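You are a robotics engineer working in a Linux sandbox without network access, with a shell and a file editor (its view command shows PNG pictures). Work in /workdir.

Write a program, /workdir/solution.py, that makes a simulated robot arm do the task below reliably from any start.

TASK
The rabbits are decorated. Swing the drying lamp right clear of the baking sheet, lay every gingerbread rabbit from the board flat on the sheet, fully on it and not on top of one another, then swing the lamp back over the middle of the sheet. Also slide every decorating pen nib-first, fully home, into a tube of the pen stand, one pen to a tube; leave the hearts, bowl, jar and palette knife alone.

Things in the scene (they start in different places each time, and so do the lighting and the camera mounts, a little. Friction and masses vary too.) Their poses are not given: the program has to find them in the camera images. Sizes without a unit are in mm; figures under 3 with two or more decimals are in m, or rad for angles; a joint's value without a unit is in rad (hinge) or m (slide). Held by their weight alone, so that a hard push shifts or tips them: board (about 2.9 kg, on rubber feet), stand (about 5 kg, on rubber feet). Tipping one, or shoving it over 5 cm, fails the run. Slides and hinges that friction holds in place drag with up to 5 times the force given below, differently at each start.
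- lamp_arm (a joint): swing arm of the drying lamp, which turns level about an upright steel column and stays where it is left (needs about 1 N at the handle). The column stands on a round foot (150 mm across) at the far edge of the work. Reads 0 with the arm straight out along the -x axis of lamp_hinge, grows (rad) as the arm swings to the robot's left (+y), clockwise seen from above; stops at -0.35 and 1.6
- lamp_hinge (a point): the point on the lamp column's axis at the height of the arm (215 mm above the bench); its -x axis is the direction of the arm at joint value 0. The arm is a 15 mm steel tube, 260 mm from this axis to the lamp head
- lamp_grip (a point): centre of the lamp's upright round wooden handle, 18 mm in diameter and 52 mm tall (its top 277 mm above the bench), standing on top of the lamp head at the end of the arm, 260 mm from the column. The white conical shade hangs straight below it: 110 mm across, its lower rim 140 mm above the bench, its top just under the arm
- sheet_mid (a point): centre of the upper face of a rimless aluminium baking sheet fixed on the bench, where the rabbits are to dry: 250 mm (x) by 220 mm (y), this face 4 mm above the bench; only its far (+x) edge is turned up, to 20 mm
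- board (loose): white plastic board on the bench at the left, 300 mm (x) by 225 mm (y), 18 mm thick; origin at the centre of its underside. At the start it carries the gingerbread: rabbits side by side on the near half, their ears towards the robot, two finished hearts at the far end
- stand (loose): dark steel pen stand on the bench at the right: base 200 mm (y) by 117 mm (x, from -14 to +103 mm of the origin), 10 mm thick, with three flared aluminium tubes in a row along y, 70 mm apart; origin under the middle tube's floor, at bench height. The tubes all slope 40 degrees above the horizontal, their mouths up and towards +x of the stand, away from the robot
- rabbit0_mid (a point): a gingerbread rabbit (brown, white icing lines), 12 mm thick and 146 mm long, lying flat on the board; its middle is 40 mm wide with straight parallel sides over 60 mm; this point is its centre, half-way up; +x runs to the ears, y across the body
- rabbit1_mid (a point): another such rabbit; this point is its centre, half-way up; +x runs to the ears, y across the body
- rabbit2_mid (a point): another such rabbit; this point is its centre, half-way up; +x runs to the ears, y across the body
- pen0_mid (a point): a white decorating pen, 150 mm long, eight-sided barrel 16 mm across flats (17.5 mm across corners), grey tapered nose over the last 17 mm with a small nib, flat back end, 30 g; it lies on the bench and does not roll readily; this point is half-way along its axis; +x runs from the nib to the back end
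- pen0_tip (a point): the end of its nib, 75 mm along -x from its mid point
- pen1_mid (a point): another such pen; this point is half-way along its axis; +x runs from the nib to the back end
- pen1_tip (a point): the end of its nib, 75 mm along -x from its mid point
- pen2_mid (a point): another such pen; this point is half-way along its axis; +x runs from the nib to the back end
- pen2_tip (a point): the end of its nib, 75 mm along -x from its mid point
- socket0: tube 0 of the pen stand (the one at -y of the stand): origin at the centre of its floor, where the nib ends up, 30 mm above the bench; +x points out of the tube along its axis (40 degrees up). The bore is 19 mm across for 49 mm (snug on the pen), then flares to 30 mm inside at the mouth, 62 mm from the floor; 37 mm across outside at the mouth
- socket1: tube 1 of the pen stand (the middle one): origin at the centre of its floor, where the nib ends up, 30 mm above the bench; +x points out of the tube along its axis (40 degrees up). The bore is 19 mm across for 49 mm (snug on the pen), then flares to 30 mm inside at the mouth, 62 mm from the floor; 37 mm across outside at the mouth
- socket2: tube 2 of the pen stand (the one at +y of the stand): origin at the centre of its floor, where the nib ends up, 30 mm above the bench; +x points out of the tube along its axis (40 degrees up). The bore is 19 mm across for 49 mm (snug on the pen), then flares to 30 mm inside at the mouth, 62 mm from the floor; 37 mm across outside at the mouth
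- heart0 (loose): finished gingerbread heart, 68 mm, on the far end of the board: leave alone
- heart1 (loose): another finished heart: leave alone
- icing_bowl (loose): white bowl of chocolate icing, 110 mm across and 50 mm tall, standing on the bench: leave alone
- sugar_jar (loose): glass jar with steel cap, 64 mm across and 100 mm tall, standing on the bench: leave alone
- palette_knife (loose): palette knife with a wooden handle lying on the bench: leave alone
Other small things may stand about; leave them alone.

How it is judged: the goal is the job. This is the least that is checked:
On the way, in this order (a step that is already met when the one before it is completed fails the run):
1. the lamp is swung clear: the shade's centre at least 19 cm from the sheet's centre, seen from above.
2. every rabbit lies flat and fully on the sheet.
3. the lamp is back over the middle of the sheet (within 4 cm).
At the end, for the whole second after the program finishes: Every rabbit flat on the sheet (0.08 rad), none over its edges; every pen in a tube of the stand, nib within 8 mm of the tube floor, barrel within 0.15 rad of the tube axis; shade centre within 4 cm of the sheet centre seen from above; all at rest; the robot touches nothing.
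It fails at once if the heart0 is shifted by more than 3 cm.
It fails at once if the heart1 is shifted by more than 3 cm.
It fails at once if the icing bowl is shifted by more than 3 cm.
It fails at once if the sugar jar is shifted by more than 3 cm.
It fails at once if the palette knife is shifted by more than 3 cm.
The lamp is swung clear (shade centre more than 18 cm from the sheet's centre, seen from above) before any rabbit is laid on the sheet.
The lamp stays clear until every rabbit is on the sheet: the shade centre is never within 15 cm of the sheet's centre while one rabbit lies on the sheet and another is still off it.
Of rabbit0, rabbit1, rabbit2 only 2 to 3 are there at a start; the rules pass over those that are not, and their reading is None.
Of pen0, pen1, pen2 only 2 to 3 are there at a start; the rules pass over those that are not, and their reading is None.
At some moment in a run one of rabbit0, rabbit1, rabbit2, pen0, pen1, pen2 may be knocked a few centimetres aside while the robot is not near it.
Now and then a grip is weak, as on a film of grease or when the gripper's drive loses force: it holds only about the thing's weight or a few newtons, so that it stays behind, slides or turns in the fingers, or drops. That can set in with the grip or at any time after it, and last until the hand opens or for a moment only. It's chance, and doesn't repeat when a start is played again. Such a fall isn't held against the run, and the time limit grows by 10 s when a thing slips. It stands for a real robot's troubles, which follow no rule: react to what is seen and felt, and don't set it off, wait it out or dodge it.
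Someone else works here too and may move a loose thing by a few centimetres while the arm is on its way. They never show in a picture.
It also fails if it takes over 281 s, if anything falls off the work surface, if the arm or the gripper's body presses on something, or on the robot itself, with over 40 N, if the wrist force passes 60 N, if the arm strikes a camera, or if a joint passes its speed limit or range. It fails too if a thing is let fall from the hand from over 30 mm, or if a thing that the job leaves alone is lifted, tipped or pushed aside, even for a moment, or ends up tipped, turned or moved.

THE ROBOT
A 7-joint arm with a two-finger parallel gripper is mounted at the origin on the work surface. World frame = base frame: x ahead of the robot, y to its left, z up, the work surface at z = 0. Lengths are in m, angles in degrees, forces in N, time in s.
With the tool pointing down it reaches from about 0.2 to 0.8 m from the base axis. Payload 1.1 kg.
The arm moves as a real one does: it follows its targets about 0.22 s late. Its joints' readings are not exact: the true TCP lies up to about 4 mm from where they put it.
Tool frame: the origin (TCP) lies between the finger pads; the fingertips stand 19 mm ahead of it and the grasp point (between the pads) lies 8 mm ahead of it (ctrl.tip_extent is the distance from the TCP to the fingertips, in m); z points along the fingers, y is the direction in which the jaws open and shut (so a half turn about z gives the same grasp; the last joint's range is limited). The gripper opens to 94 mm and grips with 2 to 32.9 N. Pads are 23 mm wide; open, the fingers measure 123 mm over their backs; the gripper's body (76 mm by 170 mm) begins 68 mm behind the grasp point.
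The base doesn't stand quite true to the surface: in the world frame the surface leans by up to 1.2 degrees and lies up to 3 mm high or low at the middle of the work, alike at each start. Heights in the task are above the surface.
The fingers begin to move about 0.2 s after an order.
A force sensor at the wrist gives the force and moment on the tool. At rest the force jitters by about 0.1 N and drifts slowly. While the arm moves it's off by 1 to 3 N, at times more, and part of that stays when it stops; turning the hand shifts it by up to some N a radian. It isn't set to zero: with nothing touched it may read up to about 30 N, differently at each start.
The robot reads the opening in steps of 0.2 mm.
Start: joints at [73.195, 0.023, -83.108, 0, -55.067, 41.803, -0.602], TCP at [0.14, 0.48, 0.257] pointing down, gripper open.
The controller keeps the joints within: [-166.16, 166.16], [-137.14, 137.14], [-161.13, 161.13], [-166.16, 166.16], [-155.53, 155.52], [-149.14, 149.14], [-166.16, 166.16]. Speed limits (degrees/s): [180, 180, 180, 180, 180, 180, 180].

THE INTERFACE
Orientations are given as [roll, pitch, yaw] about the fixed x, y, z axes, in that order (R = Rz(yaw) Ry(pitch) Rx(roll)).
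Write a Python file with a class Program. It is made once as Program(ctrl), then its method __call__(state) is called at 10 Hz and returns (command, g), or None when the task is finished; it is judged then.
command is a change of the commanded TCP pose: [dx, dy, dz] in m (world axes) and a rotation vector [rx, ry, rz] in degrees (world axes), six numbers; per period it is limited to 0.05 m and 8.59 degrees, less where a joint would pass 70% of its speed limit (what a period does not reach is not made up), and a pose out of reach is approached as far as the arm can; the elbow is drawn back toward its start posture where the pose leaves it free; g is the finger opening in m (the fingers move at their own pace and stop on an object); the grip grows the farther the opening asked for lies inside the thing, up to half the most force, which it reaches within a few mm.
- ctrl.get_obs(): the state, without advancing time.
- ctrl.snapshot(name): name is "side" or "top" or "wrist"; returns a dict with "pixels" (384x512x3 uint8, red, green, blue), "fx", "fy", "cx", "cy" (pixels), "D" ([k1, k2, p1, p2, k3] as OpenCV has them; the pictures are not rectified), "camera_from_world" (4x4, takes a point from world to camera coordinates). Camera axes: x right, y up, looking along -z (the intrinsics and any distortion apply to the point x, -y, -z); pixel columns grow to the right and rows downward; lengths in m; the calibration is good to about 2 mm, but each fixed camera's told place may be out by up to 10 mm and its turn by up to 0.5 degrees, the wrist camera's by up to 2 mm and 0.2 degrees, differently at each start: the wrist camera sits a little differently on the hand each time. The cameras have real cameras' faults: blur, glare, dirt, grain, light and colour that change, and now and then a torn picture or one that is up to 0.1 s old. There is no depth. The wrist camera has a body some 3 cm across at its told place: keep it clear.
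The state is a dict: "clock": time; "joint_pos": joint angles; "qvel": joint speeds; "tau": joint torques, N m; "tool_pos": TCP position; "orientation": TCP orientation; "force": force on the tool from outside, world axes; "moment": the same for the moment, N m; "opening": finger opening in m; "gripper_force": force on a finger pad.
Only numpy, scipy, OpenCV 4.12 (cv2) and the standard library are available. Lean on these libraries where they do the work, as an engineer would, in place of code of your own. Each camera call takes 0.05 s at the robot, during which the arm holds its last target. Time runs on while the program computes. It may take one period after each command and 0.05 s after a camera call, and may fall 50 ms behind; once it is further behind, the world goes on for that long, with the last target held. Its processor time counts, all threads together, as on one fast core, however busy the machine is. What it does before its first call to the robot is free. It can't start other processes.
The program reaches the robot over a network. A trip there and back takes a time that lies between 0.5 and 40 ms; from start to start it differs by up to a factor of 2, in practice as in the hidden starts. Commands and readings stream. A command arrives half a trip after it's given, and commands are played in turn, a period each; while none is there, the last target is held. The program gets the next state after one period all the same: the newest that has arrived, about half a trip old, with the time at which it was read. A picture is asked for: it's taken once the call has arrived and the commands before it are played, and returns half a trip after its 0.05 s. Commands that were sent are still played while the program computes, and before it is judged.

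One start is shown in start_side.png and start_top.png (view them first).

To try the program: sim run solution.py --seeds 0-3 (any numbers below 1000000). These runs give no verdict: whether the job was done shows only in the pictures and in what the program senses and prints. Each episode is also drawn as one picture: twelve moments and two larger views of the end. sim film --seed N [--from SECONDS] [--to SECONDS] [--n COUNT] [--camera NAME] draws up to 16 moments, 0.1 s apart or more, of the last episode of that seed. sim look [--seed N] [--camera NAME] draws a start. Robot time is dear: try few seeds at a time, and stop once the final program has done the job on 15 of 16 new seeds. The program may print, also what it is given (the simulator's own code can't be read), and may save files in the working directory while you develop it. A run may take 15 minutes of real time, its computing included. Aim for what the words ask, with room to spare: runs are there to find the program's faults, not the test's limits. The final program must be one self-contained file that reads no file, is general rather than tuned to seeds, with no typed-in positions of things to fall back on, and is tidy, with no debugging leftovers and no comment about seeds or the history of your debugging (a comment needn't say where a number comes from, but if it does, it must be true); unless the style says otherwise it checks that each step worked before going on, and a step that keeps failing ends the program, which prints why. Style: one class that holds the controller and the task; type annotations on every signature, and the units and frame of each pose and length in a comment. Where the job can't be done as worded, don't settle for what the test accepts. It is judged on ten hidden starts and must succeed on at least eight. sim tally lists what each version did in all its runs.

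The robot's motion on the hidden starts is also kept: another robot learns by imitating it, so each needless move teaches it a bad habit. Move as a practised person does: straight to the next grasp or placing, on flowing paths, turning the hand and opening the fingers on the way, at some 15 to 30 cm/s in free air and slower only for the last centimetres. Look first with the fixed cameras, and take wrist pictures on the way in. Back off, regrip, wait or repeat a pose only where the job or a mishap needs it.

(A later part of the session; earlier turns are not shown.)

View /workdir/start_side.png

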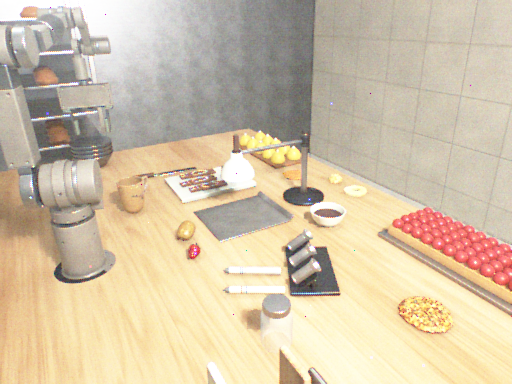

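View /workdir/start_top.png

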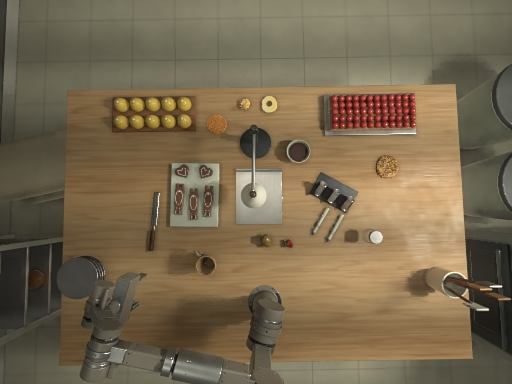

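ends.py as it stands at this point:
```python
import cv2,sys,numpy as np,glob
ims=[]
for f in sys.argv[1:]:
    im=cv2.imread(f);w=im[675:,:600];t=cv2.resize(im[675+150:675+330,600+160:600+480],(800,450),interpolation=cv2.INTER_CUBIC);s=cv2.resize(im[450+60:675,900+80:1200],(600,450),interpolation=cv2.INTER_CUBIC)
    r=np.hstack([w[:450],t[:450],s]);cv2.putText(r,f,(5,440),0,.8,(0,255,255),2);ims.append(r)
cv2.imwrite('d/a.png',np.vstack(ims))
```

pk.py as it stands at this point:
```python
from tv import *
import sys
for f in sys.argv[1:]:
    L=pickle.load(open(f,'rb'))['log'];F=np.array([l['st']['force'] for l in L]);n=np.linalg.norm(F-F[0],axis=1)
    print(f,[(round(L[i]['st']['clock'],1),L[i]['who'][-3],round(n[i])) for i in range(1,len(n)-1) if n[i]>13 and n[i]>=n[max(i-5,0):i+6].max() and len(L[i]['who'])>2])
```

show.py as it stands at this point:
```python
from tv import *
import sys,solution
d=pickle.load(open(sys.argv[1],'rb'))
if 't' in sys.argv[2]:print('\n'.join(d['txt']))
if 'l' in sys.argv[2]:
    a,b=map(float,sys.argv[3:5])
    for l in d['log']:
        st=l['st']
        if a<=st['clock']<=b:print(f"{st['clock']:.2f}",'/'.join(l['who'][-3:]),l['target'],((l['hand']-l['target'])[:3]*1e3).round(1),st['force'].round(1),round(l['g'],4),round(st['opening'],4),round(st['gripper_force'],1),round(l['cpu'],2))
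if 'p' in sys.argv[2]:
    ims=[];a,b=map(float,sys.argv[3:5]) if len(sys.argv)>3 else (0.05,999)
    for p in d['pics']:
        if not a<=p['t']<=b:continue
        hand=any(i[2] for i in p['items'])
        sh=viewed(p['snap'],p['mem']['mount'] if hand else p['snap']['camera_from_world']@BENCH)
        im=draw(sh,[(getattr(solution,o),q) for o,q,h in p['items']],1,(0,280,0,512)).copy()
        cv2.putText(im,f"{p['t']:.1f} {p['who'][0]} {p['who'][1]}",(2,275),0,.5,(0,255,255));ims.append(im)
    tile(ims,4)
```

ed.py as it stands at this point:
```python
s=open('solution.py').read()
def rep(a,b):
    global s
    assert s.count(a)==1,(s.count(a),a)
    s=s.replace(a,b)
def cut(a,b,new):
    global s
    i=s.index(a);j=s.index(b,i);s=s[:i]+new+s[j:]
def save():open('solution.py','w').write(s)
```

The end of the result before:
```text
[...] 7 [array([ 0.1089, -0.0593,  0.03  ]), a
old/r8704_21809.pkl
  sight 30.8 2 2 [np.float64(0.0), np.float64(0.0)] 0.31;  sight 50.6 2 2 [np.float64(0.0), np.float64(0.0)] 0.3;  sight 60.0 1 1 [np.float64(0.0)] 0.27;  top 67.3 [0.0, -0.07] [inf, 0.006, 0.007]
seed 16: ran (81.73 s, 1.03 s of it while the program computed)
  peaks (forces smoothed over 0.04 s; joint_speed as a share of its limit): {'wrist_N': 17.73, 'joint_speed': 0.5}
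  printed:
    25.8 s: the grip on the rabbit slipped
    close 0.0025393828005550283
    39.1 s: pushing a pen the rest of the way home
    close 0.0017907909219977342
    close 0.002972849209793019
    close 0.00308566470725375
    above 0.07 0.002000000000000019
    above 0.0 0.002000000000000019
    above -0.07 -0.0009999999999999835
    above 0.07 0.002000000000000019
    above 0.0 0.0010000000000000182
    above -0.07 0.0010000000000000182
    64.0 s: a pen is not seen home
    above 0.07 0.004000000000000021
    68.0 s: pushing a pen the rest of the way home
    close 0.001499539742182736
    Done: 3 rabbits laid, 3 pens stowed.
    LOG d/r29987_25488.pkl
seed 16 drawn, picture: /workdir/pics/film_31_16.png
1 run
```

```bash
cd /workdir && sed -n 26,105p solution.py; sed -n '/def lower/,/def grip/p;/def search_pens/,/def depth_from/p;/def stow_pen(/,/def leave_pen/p' solution.py; cp solution.py final1.py; sim run solution.py --seeds 100-103
```

```text

cv2.setNumThreads(1)

# Sizes of the things, m in each thing's own frame; heights are above the bench.
SHEET_HALF = np.array([0.125, 0.110])
SHEET_TOP, SHEET_LIP, SHEET_LIP_X = 0.004, 0.020, 0.1355
BOARD_HALF = np.array([0.150, 0.1125])
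BOARD_TOP = 0.018
RABBIT_HALF = np.array([0.073, 0.021])
RABBIT_WIDTH, RABBIT_THICK = 0.040, 0.012
RABBIT_SIDE = 1e-3 * np.array([(55.5, 0), (55, 5), (73, 6), (72, 16), (48, 14.5), (38, 17.5),
                               (30, 16), (29, 20), (-28, 20), (-38, 21), (-47, 17.5), (-50, 18),
                               (-73, 18), (-73, 6), (-56, 5), (-57, 0)])
OVAL_MIDDLE, OVAL_HALF = -0.0065, np.array([0.0325, 0.0153])
PEN_HALF, PEN_NECK, PEN_WIDTH, PEN_RADIUS = 0.075, -0.058, 0.016, 0.008
PEN_RINGS = (-0.019, -0.0245, -0.0305)  # dark rings printed on the barrel
STAND_HALF = np.array([0.0585, 0.100])
STAND_MIDDLE, STAND_TOP = 0.0445, 0.010
TUBE_SLOPE, TUBE_FLOOR, TUBE_LENGTH = np.radians(40.0), 0.030, 0.062
TUBE_RADIUS, MOUTH_RADIUS = 0.0130, 0.0185
TUBE_ROW = (0.070, 0.0, -0.070)
LAMP_ARM, LAMP_HEIGHT, HANDLE_TOP, HANDLE_WIDTH = 0.260, 0.215, 0.277, 0.018
FOOT_RADIUS, SHADE_RADIUS, SHADE_RIM = 0.075, 0.057, 0.140
JAR_RADIUS, JAR_TOP = 0.032, 0.100
HEART_RADIUS = 0.034

# Weights on log (red, green, blue) under which a thing is brighter than what surrounds it.
GREY = (-1.0, 0.0, 1.0)
DARK = (-0.4, -0.1, 0.0)
STEEL = (-0.9, 0.0, 0.55)
BROWN = (1.5, -1.8, 0.1)
WHITE = (-0.6, 0.0, 1.0)
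BRIGHT = (0.0, 0.0, 0.7)
ANY = (0.0, 0.0, 0.0)           # an edge whose contrast may go either way

HAND_ROW = 228                  # pixel row of the wrist picture below which the gripper shows
LEVEL = (0.02, 0.02, 0.0, 0.1, 0.0)     # spreads (m, rad) for a fit at a known height
UPRIGHT = (0.02, 0.02, 0.005, 0.1, 0.0)  # spreads (m, rad) for a fit that also finds the height
IN_TUBE = (0.002, 0.002, 0.001, 0.02, 0.02)  # spreads (m, rad) for the play of a pen in its tube
NO_YAW = np.zeros(1)
NEAR_YAWS = np.arange(-0.7, 0.71, 0.1)
ALL_YAWS = np.arange(-np.pi, np.pi, 0.1)
PEN_MERIT = 0.6                 # least merit from slide_pen() for a pen to count as seen

# Takes the bench frame to the world frame (m). The base leans alike at each start; the lean was
# measured with the wrist camera. What is left of the height is fitted thing by thing.
BENCH = np.eye(4)
BENCH[:3, :3] = Rotation.from_rotvec([-0.0133, -0.0163, 0.0]).as_matrix()
BENCH[2, 3] = -0.0095

# The hand, m in the hand frame.
GRASP_AHEAD = 0.008             # from the TCP to the grasp point
TIP_AHEAD = 0.011               # from the grasp point to the fingertips
TIP_GAP = 0.0035                # kept between the fingertips and the surface under a thing
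PAD_HALF, FINGER_THICK, WIDE_OPEN = 0.0115, 0.0145, 0.094
CAMERA_FRONT = 0.100            # how far the wrist camera's body reaches along +x
HAND_BOXES = np.array([                                 # low and high corners of
    [(-0.038, -0.085, 0.068), (0.038, 0.085, 0.3)],     # the body,
    [(0.0, -0.030, 0.068), (0.050, 0.030, 0.3)],        # the block on its front,
    [(0.0, -0.025, 0.115), (CAMERA_FRONT, 0.025, 0.3)],  # the camera
    [(-0.016, -0.040, 0.025), (0.016, 0.040, 0.068)]])  # and the upper fingers
LEAST_ROOM = 0.003              # spare room below which a grasp is not tried
HANDLE_GRIP = 0.255             # height above the bench at which the lamp handle is held
HANDLE_OPENING = 0.05           # of the fingers as they come round the handle
PEN_OPENING = 0.032             # of the fingers as they come round a pen or leave it
WRIST_TURN = 2.6                # rad that the hand may be turned from facing away from the base
OVER_STAND = 0.17               # lift that takes a pen over the stand and the pens in it
MOUTH_DEPTH = 0.080             # from a tube's floor to the nib as the insertion begins
HOME_DEPTH = 0.010              # up to here a pen counts as home; one that is reads about 0.004
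PEN_GRIP = 0.013                # how far behind its middle a pen is held

PERIOD = 0.1
POSE_METRIC = np.array([1.0, 1.0, 1.0, 0.22, 0.22])    # m of path that a unit of pose counts as
FAST, BRISK, SLOW = 0.29, 0.18, 0.03                    # m/s
ACCELERATION = 0.7              # m/s^2
TOUCH, SEATED, BUMP, WEAK_GRIP = 4.5, 5.0, 20.0, 9.0     # N
TRIES = 4


# ---------------------------------------------------------------------------------- geometry
    def lower(self, legs: list[Leg], opening: Optional[float] = None, limit: float = TOUCH,
              abort: Callable[[], bool] = lambda: False) -> Steps:
        """Moves along legs that end going down, but eases off when pressing with `limit` (N).

        Gives how far (m) above its goal the hand ended, or None if `abort` cut it short.
        """
        goal = legs[-1][0]
        free = [self.force()[2]]

        def pressing() -> bool:
            descending = self.hand()[2] > self.target[2]
            if descending and self.force()[2] - np.median(free[-6:]) > limit:
                return True
            free.append(self.force()[2])
            return False

        touched = not (yield from self.move(legs, opening, lambda: abort() or pressing()))
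        aborted = touched and abort()
        for _ in range(2):
            if not touched:
                yield self.command(goal)
                touched = pressing()
        if touched:
            yield self.command(at_height(self.target, self.hand()[2] + 0.001))
        return None if aborted else float(self.target[2] - goal[2])

    def grip(self, width: float, squeeze: float = 0.012) -> Steps:
    def search_pens(self, knocked: bool) -> Steps:
        """Looks from high up for every pen, before and beyond the stand as far as needed.

        A pen that was only `knocked` aside is sought before the stand first, others near the hand.
        """
        views = [shifted(self.stand, x, 0.0, 0.38) + [0, 0, 0, 0, 0.15] for x in (-0.2, -0.03)]
        for view in views if knocked else sorted(views, key=lambda pose: apart(pose, self.target)):
            shot = yield from self.look(view, lag=0.003)
            if self.fix_stand(shot):
                for tube in [tube for tube in TUBE_ROW if tube not in self.filled]:
                    depth = self.depth_from_above(shot, tube)
                    if depth < HOME_DEPTH:
                        self.filled.append(tube)
                    elif depth < np.inf:
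                        if (yield from self.push_home(tube, depth)):
                            yield from self.leave_pen(tube)
                        return
            found = self.find_pens(shot, shifted(view, 0.08), 0.25, ALL_YAWS[:32])
            self.pens = found + [pose for pose in self.pens
                                 if all(apart(pose, other) > 0.02 for other in found)]
            if len(self.filled) + len(self.pens) >= (self.pen_count or 3):
                break
        self.pen_count = self.pen_count or min(len(self.pens), 3)

    def depth_from_above(self, shot: Shot, tube: float) -> float:
    def stow_pen(self, careful: bool) -> Steps:
        """Moves one pen into a free tube; gives whether it is home."""
        self.pens.sort(key=self.lane, reverse=True)
        plans = [self.plan_grasp(self.grasps(pen, (PEN_GRIP, 0.007, 0.02), (0.0,)), PEN_WIDTH,
                                 self.beside_pen(pen)) for pen in self.pens]
        choice = self.easiest(plans)
        hand, opening, spare = plans[choice]
        if spare < LEAST_ROOM:
            yield from self.free_pen()
            return False
        free = [tube for tube in TUBE_ROW if tube not in self.filled]
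        misses = np.subtract.outer([self.lane(pen) for pen in self.pens], free)
        tube = free[linear_sum_assignment(misses ** 2)[1][choice]]
        if not (yield from self.pick(hand, opening, PEN_WIDTH, careful)):
            return False
        hand = self.target
        pen = self.pens[choice]
        held = np.r_[to_local(self.hand(), pen[:3]) * (1, 0, 1), 0.0, pen[4]]
        lift = [(raised(hand, 0.05), BRISK, 0.04)]
        if not self.before_stand(hand):
            lift = [(raised(hand, OVER_STAND), FAST, 0.03), (self.stand_view(tube), FAST, 0.08)]
        self.exit = lift
        for _ in range(3):
            if not self.stand_fixed:
                self.fix_stand((yield from self.look(self.stand_view(tube), lag=0.003)))
            seen = self.held_pen(held) if (yield from self.carry_pen(held, tube)) else None
            if seen is None or not self.fit_to_insert(seen):
                self.note("the grip on the pen slipped")
                if not (yield from self.regrip(hand, opening, PEN_WIDTH)):
                    break
                self.exit = lift
                continue
            if (yield from self.insert(seen, tube, MOUTH_DEPTH)):
                del self.pens[choice]
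                return (yield from self.leave_pen(tube))
            self.note("the pen did not go in")
            self.stand_fixed = False
            outside = self.hand_for(self.in_tube(tube, TUBE_LENGTH + 0.03), seen)
            self.exit = [(outside, BRISK / 2, 0.015), (raised(outside, 0.06), FAST, 0.03)]
            if not self.holding():
                break
        if not (yield from self.put_back(hand, opening, OVER_STAND + 0.03)):
            self.pens = []
        return False

    def leave_pen(self, tube: float) -> Steps:
seed 100: ran (57.41 s, 0.53 s of it while the program computed)
  peaks (forces smoothed over 0.04 s; joint_speed as a share of its limit): {'wrist_N': 18.88, 'joint_speed': 0.46}; upsets: ['pen2 knocked at 8.1 s']
  printed:
    Done: 2 rabbits laid, 3 pens stowed.
seed 101: ran (65.66 s, 0.72 s of it while the program computed)
  peaks (forces smoothed over 0.04 s; joint_speed as a share of its limit): {'wrist_N': 12.71, 'joint_speed': 0.46}; upsets: ['rabbit1 knocked at 30.4 s']
  printed:
    Done: 3 rabbits laid, 3 pens stowed.
seed 102: ran (49.77 s, 0.62 s of it while the program computed)
  peaks (forces smoothed over 0.04 s; joint_speed as a share of its limit): {'wrist_N': 27.13, 'joint_speed': 0.39}; upsets: ['pen0 knocked at 10.8 s']
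  printed:
    34.7 s: the grip on the pen slipped
    Done: 2 rabbits laid, 2 pens stowed.
seed 103: ran (55.13 s, 0.6 s of it while the program computed)
  peaks (forces smoothed over 0.04 s; joint_speed as a share of its limit): {'wrist_N': 19.75, 'joint_speed': 0.45}; upsets: ['pen1 knocked at 23.4 s']
  printed:
    Done: 3 rabbits laid, 2 pens stowed.
seed 100 drawn, picture: /workdir/pics/film_35_100.png
seed 101 drawn, picture: /workdir/pics/film_35_101.png
seed 102 drawn, picture: /workdir/pics/film_35_102.png
seed 103 drawn, picture: /workdir/pics/film_35_103.png
4 run
```

```bash
cd /workdir && sim film --seed 102 --from 33.6 --to 38 --n 16 --camera wrist; python3 ends.py pics/film_35_10{0,1,2,3}.png; ls -t pics | head -2
```

View /workdir/d/a.png

```text
picture: /workdir/pics/part_3_102.png
part_3_102.png
film_35_103.png
```

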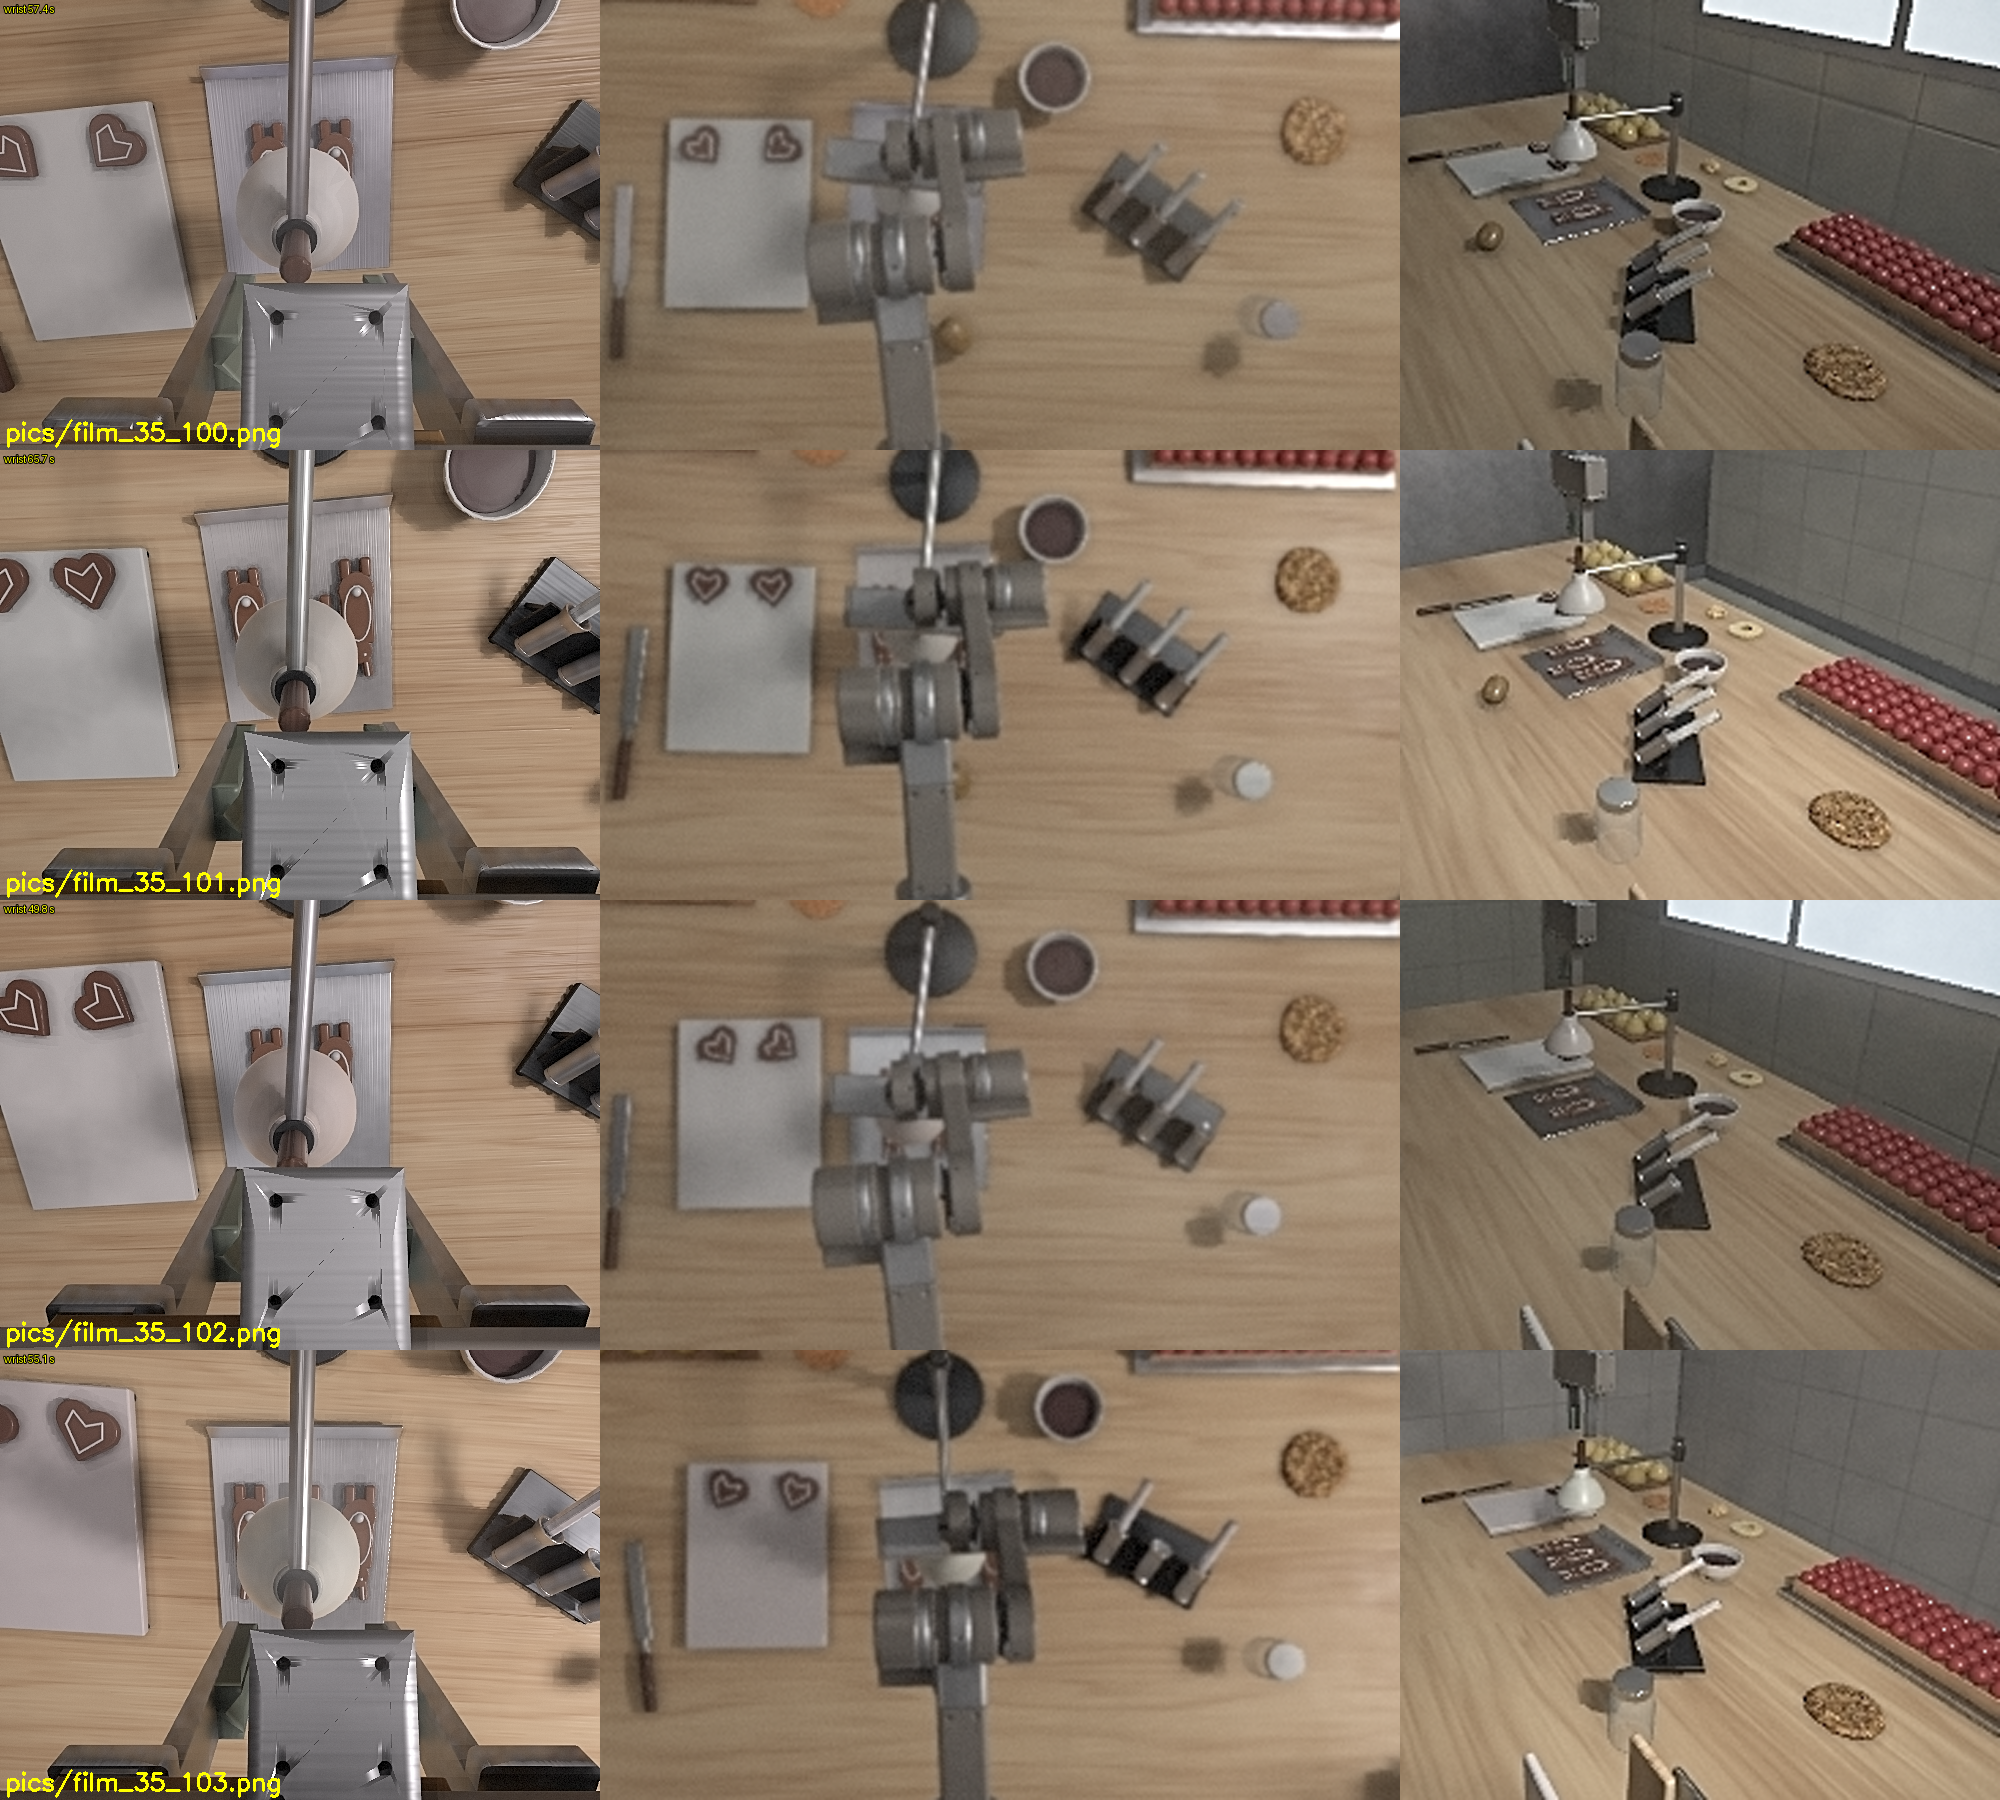

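View /workdir/pics/part_3_102.png

```bash
cd /workdir && python3 pk.py d/r29987_25488.pkl d/r28391_24962.pkl | sed 's/np.float64//g'; python3 show.py d/r29987_25488.pkl l 25.3 27.4 | cut -c1-150; python3 show.py d/r28391_24962.pkl l 31.0 33 | cut -c1-150;  python3 show.py d/r33660_23274.pkl l 5.2 8.2 | cut -c1-150
```

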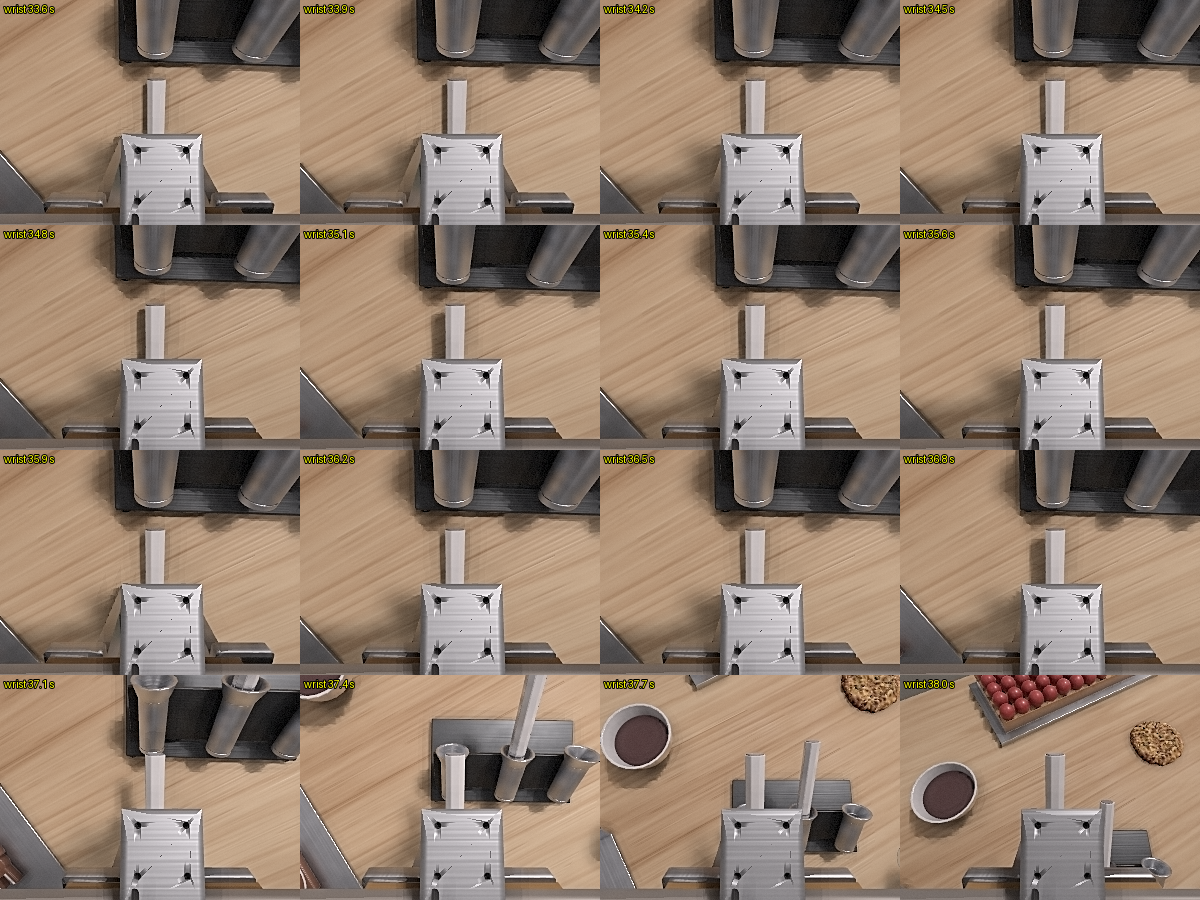

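```text
d/r29987_25488.pkl [(7.2, 'swing_lamp', 23), (77.0, 'swing_lamp', 16)]
d/r28391_24962.pkl [(70.9, 'swing_lamp', 17)]
25.30 pick/grip/wait [0.4813 0.3871 0.0328 0.1214 0.    ] [0.4 0.4 1.3] [-0.2  1.   3.1] 0.028 0.0561 0.0 0.0
25.40 pick/grip/wait [0.4813 0.3871 0.0328 0.1214 0.    ] [0.4 0.4 1.2] [-0.2  0.7  3.1] 0.028 0.0464 0.0 0.0
25.50 pick/grip/wait [0.4813 0.3871 0.0328 0.1214 0.    ] [0.4 0.4 1.1] [-0.3  0.7  3.9] 0.028 0.0398 16.5 0.0
25.60 lower/lower/move [0.4813 0.3871 0.0363 0.1214 0.    ] [ 0.4  0.4 -2.4] [-0.3  0.7  4. ] 0.028 0.0398 16.5 0.0
25.70 carry/lower/lower [0.4813 0.3871 0.0349 0.1214 0.    ] [ 0.6  0.6 -1. ] [-0.2  0.8  3.2] 0.028 0.04 2.6 0.0
25.80 lower/lower/move [0.4813 0.3871 0.0351 0.1214 0.    ] [ 0.6  0.5 -1.2] [-0.2  0.7  3.3] 0.028 0.04 2.1 0.0
25.90 lower/lower/move [0.4813 0.3871 0.0328 0.1214 0.    ] [0.6 0.5 1.1] [-0.2  0.7  3.3] 0.028 0.04 2.1 0.0
26.00 put_back/lower/lower [0.4813 0.3871 0.0328 0.1214 0.    ] [0.6 0.6 1.1] [-0.1  0.7  3.3] 0.028 0.04 2.1 0.0
26.10 put_back/lower/lower [0.4813 0.3871 0.0328 0.1214 0.    ] [0.3 0.3 1. ] [0.  0.9 3.1] 0.028 0.04 2.1 0.0
26.20 put_back/release/wait [0.4813 0.3871 0.0328 0.1214 0.    ] [0.2 0.2 1. ] [0.2 1.  3.1] 0.056 0.04 2.1 0.0
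26.30 put_back/release/wait [0.4813 0.3871 0.0328 0.1214 0.    ] [0.1 0.1 1. ] [0.  0.9 3.1] 0.056 0.04 2.1 0.0
26.40 lay_rabbit/regrip/wait [0.4813 0.3871 0.0328 0.1214 0.    ] [-0.  0.  1.] [0.2 1.1 3.1] 0.056 0.04 2.1 0.0
26.50 lay_rabbit/regrip/wait [0.4813 0.3871 0.0328 0.1214 0.    ] [-0.2 -0.1  0.9] [-0.1  0.9  3. ] 0.056 0.0494 0.0 0.0
26.60 regrip/grip/wait [0.4813 0.3871 0.0328 0.1214 0.    ] [-0.1 -0.   0.9] [0. 1. 3.] 0.028 0.0553 0.0 0.0
26.70 regrip/grip/wait [0.4813 0.3871 0.0328 0.1214 0.    ] [-0.1 -0.   0.9] [-0.1  0.8  2.9] 0.028 0.0559 0.0 0.0
26.80 regrip/grip/wait [0.4813 0.3871 0.0328 0.1214 0.    ] [-0.   0.   0.9] [-0.1  1.   3. ] 0.028 0.0561 0.0 0.0
26.90 regrip/grip/wait [0.4813 0.3871 0.0328 0.1214 0.    ] [-0.   0.   0.9] [-0.1  0.9  3. ] 0.028 0.0464 0.0 0.0
27.00 regrip/grip/wait [0.4813 0.3871 0.0328 0.1214 0.    ] [-0.   0.   0.9] [-0.2  0.9  3.2] 0.028 0.0398 16.4 0.0
27.10 lower/lower/move [0.4813 0.3871 0.0363 0.1214 0.    ] [-0.   0.  -2.6] [-0.1  1.   3.3] 0.028 0.0398 16.4 0.0
27.20 lower/lower/move [0.4813 0.387  0.0467 0.1214 0.    ] [ -0.    0.1 -13.1] [-0.8  0.6  8.4] 0.028 0.0398 16.5 0.0
27.30 lower/lower/move [0.4814 0.3813 0.06   0.1175 0.    ] [ -0.2   5.8 -26.4] [0.3 1.6 6.3] 0.028 0.0398 16.5 0.0
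27.40 lower/lower/move [0.4818 0.3657 0.0639 0.1069 0.    ] [ -1.8  20.3 -29.9] [-0.5  1.3  2.3] 0.028 0.0398 16.4 0.0
31.07 pick/grip/wait [ 0.4104 -0.2091  0.0147 -0.5382  0.    ] [0.3 0.3 1.3] [-0.2 -3.5  2.5] 0.004 0.032 0.0 0.0
31.17 pick/grip/wait [ 0.4104 -0.2091  0.0147 -0.5382  0.    ] [0.3 0.3 1.1] [-0.6 -3.6  2.6] 0.004 0.0237 0.0 0.0
31.27 pick/grip/wait [ 0.4104 -0.2091  0.0147 -0.5382  0.    ] [0.3 0.3 1.1] [-0.5 -3.4  3.5] 0.004 0.0159 16.4 0.0
31.37 stow_pen/carry_pen/move [ 0.4104 -0.2091  0.018  -0.5382  0.    ] [ 0.3  0.3 -2.1] [-0.7 -3.4  3.5] 0.004 0.0159 16.4 0.0
31.47 lower/lower/move [ 0.4104 -0.2091  0.0163 -0.5382  0.    ] [ 0.3  0.3 -0.5] [-0.4 -3.6  2.7] 0.004 0.0159 2.7 0.0
31.57 lower/lower/move [ 0.4104 -0.2091  0.0147 -0.5382  0.    ] [0.3 0.3 1.1] [-0.4 -3.5  2.7] 0.004 0.0161 1.8 0.0
31.67 put_back/lower/lower [ 0.4104 -0.2091  0.0147 -0.5382  0.    ] [0.3 0.3 1.1] [-0.4 -3.6  2.7] 0.004 0.0161 1.8 0.0
31.77 put_back/lower/lower [ 0.4104 -0.2091  0.0147 -0.5382  0.    ] [0.3 0.3 1.1] [-0.4 -3.7  2.7] 0.004 0.0161 1.8 0.0
31.87 put_back/release/wait [ 0.4104 -0.2091  0.0147 -0.5382  0.    ] [0.3 0.3 1.1] [-0.4 -3.7  2.8] 0.032 0.0161 1.8 0.0
31.97 put_back/release/wait [ 0.4104 -0.2091  0.0147 -0.5382  0.    ] [0.3 0.3 1.1] [-0.4 -3.5  2.8] 0.032 0.0161 1.8 0.0
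32.07 stow_pen/regrip/wait [ 0.4104 -0.2091  0.0147 -0.5382  0.    ] [0.3 0.3 1.1] [-0.5 -3.6  2.7] 0.032 0.0161 1.8 0.0
32.17 stow_pen/regrip/wait [ 0.4104 -0.2091  0.0147 -0.5382  0.    ] [0.3 0.3 1.1] [-0.4 -3.6  2.6] 0.032 0.0243 0.0 0.0
32.27 regrip/grip/wait [ 0.4104 -0.2091  0.0147 -0.5382  0.    ] [0.6 0.1 1.1] [-0.2 -3.7  2.7] 0.004 0.031 0.0 0.0
32.37 regrip/grip/wait [ 0.4104 -0.2091  0.0147 -0.5382  0.    ] [0.5 0.2 1.1] [-0.4 -3.8  2.6] 0.004 0.032 0.0 0.0
32.47 regrip/grip/wait [ 0.4104 -0.2091  0.0147 -0.5382  0.    ] [0.5 0.2 1.1] [-0.2 -3.8  2.7] 0.004 0.032 0.0 0.0
32.57 regrip/grip/wait [ 0.4104 -0.2091  0.0147 -0.5382  0.    ] [-0.1  0.5  0.6] [-0.3 -3.5  2.6] 0.004 0.0237 0.0 0.0
32.67 regrip/grip/wait [ 0.4104 -0.2091  0.0147 -0.5382  0.    ] [-0.2  0.6  0.6] [-0.4 -3.6  2.5] 0.004 0.0159 16.4 0.0
32.77 stow_pen/carry_pen/move [ 0.4104 -0.2091  0.018  -0.5382  0.    ] [-0.1  0.6 -2.7] [-0.3 -3.6  2.6] 0.004 0.0159 16.5 0.0
32.87 stow_pen/carry_pen/move [ 0.4104 -0.2091  0.0277 -0.5382  0.0002] [ -0.3   0.6 -12.4] [-0.3 -3.6  2.6] 0.004 0.0159 16.4 0.0
32.97 stow_pen/carry_pen/move [ 0.4118 -0.21    0.0432 -0.5386  0.0067] [ -2.    1.6 -28. ] [-0.1 -3.7  2.5] 0.004 0.0159 16.4 0.0
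5.22 swing_lamp/grip/wait [ 0.4822 -0.0153  0.2521  0.1569  0.    ] [0.4 0.4 1.3] [-5.2  3.4 -2.9] 0.0167 0.0223 0.0 0.0
5.32 swing_lamp/grip/wait [ 0.4822 -0.0153  0.2521  0.1569  0.    ] [0.4 0.7 1.2] [-5.5  4.3 -2. ] 0.0167 0.0177 16.5 0.0
5.42 swing_lamp/swing_lamp/move [ 0.4819 -0.0128  0.2521  0.147   0.    ] [ 0.7 -1.9  1.2] [-5.3  4.3 -1.6] 0.0167 0.0177 16.5 0.0
5.52 swing_lamp/swing_lamp/move [ 0.4811 -0.0051  0.2521  0.1173  0.    ] [ 1.4 -9.6  1.2] [-5.3  4.4 -1.3] 0.0167 0.0177 16.5 0.0
5.62 swing_lamp/swing_lamp/move [0.48   0.0077 0.2521 0.0678 0.    ] [  2.6 -22.3   1.2] [-5.3  2.1 -1.7] 0.0167 0.0177 16.5 0.0
5.72 swing_lamp/swing_lamp/move [ 0.4794  0.0257  0.2521 -0.0015  0.    ] [  2.9 -38.6   1.2] [-7.6 -0.9 -2.1] 0.0167 0.0177 16.5 0.0
5.82 swing_lamp/swing_lamp/move [ 0.4803  0.0472  0.2521 -0.0846  0.    ] [  1.  -53.4   1.2] [-11.6  -2.   -2.3] 0.0167 0.0177 16.5 0.0
5.92 swing_lamp/swing_lamp/move [ 0.4831  0.0687  0.2521 -0.1682  0.    ] [ -2.9 -63.7   1.2] [-12.6  -0.1  -1.9] 0.0167 0.0177 16.5 0.0
6.02 swing_lamp/swing_lamp/move [ 0.4876  0.09    0.2521 -0.2518  0.    ] [ -8.3 -69.3   1.3] [-12.6  -0.6  -6.1] 0.0167 0.0177 16.5 0.0
6.12 swing_lamp/swing_lamp/move [ 0.4939  0.1107  0.2521 -0.3354  0.    ] [-14.5 -70.9   1.2] [-9.8  0.7  2.6] 0.0167 0.0177 16.5 0.0
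6.22 swing_lamp/swing_lamp/move [ 0.5019  0.1309  0.2521 -0.419   0.    ] [-20.7 -70.5   1.3] [-10.9   2.    2.8] 0.0167 0.0177 16.5 0.0
6.32 swing_lamp/swing_lamp/move [ 0.5115  0.1503  0.2521 -0.5026  0.    ] [-26.9 -69.    1.3] [-11.7   2.    2.2] 0.0167 0.0177 16.5 0.0
6.42 swing_lamp/swing_lamp/move [ 0.5227  0.1689  0.2521 -0.5862  0.    ] [-32.9 -66.7   1.3] [-12.6   3.7   1.6] 0.0167 0.0177 16.5 0.0
6.52 swing_lamp/swing_lamp/move [ 0.5355  0.1864  0.2521 -0.6698  0.    ] [-38.6 -63.8   1.3] [-13.6   4.3   2.2] 0.0167 0.0177 16.5 0.0
6.62 swing_lamp/swing_lamp/move [ 0.5497  0.2029  0.2521 -0.7534  0.    ] [-44.1 -60.4   1.4] [-14.8   6.3   2.8] 0.0167 0.0177 16.5 0.0
6.72 swing_lamp/swing_lamp/move [ 0.5651  0.2181  0.2521 -0.837   0.    ] [-49.2 -56.5   1.4] [-13.3   7.3   1.8] 0.0167 0.0177 16.5 0.0
6.82 swing_lamp/swing_lamp/move [ 0.5819  0.2319  0.2521 -0.9206  0.    ] [-54.  -52.1   1.4] [-14.7   9.8   2.2] 0.0167 0.0177 16.5 0.0
6.92 swing_lamp/swing_lamp/move [ 0.5997  0.2443  0.2521 -1.0042  0.    ] [-58.3 -47.2   1.5] [-13.9   7.8   3.6] 0.0167 0.0177 16.5 0.0
7.02 swing_lamp/swing_lamp/move [ 0.6184  0.2552  0.2521 -1.0878  0.    ] [-62.1 -41.9   1.5] [-15.9  10.1   1.9] 0.0167 0.0177 16.5 0.0
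7.12 swing_lamp/swing_lamp/move [ 0.6379  0.2644  0.2521 -1.1709  0.    ] [-65.2 -36.2   1.5] [-15.   11.4   0.8] 0.0167 0.0177 16.5 0.0
7.22 swing_lamp/swing_lamp/move [ 0.6547  0.2708  0.2521 -1.2402  0.    ] [-64.4 -29.1   1.6] [-13.8  11.6   0.3] 0.0167 0.0177 16.5 0.0
7.32 swing_lamp/swing_lamp/move [ 0.667   0.2747  0.2521 -1.2897  0.    ] [-58.  -21.    1.6] [-14.3  11.2  -0.1] 0.0167 0.0177 16.5 0.0
7.42 swing_lamp/swing_lamp/move [ 0.6743  0.277   0.2521 -1.3194  0.    ] [-46.6 -13.3   1.6] [-12.5  12.4   0.2] 0.0167 0.0177 16.5 0.0
7.52 swing_lamp/swing_lamp/move [ 0.6768  0.2777  0.2521 -1.3293  0.    ] [-32.1  -6.6   1.6] [-11.4  10.6   1.5] 0.0167 0.0177 16.4 0.0
7.62 swing_lamp/swing_lamp/settle [ 0.6768  0.2777  0.2521 -1.3293  0.    ] [-19.   -1.8   1.6] [-8.5  5.9  2.6] 0.0167 0.0177 16.4 0.0
7.72 swing_lamp/swing_lamp/settle [ 0.6768  0.2777  0.2521 -1.3293  0.    ] [-10.3   1.    1.6] [-7.   3.6  3.4] 0.0167 0.0177 16.4 0.0
7.82 swing_lamp/release/wait [ 0.6768  0.2777  0.2521 -1.3293  0.    ] [-5.8  2.3  1.6] [-6.5  1.8  3.2] 0.05 0.0177 16.4 0.0
7.92 swing_lamp/release/wait [ 0.6768  0.2777  0.2521 -1.3293  0.    ] [-4.1  2.8  1.6] [-6.8  1.2  1.6] 0.05 0.0177 16.4 0.0
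8.02 sight_rabbits/look/move [ 0.6768  0.2777  0.2553 -1.3293  0.    ] [-3.2  3.  -1.6] [-6.5  0.5  1.8] 0.05 0.0177 16.4 0.0
8.12 sight_rabbits/look/move [ 0.6768  0.2777  0.265  -1.3293  0.    ] [ -1.6   3.9 -11.8] [-3.7  5.4 -2.5] 0.05 0.0273 0.0 0.0
```

```bash
cd /workdir && cat > e.py <<'E'
from ed import *
rep('''            yield self.command(at_height(self.target, self.hand()[2] + 0.001))
''','''            yield self.command(at_height(self.target, max(self.hand()[2] + 0.001, self.target[2])))
''')
rep("HOME_DEPTH = 0.010              # up to here a pen counts as home; one that is reads about 0.004","HOME_DEPTH = 0.010              # most that a pen may seem to be out; fully home it seems 0.004")
rep("SEATED, BUMP, WEAK_GRIP = 4.5, 5.0, 20.0, 9.0     # N","SEATED, BUMP, WEAK_GRIP = 4.5, 5.0, 20.0, 9.0    # N")
save()
E
python3 e.py; awk 'length>100' solution.py; sim run solution.py --seeds 200-203
```

```text
seed 200: ran (57.63 s, 0.61 s of it while the program computed)
  peaks (forces smoothed over 0.04 s; joint_speed as a share of its limit): {'wrist_N': 17.37, 'joint_speed': 0.51}
  printed:
    Done: 2 rabbits laid, 3 pens stowed.
seed 201: ran (48.93 s, 0.52 s of it while the program computed)
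  peaks (forces smoothed over 0.04 s; joint_speed as a share of its limit): {'wrist_N': 24.11, 'joint_speed': 0.39}; upsets: ['pen0 knocked at 10.8 s']
  printed:
    Done: 2 rabbits laid, 2 pens stowed.
seed 202: ran (73.3 s, 1.05 s of it while the program computed)
  peaks (forces smoothed over 0.04 s; joint_speed as a share of its limit): {'wrist_N': 21.06, 'joint_speed': 0.51}; upsets: ['rabbit0 knocked at 33.7 s']
  printed:
    27.0 s: the grip on the pen slipped
    55.6 s: a rabbit is out of place
    Done: 2 rabbits laid, 3 pens stowed.
seed 203: ran (65.4 s, 0.69 s of it while the program computed)
  peaks (forces smoothed over 0.04 s; joint_speed as a share of its limit): {'wrist_N': 21.52, 'joint_speed': 0.57}; upsets: ['pen2 knocked at 14.7 s']
  printed:
    Done: 3 rabbits laid, 3 pens stowed.
seed 200 drawn, picture: /workdir/pics/film_39_200.png
seed 201 drawn, picture: /workdir/pics/film_39_201.png
seed 202 drawn, picture: /workdir/pics/film_39_202.png
seed 203 drawn, picture: /workdir/pics/film_39_203.png
4 run
```

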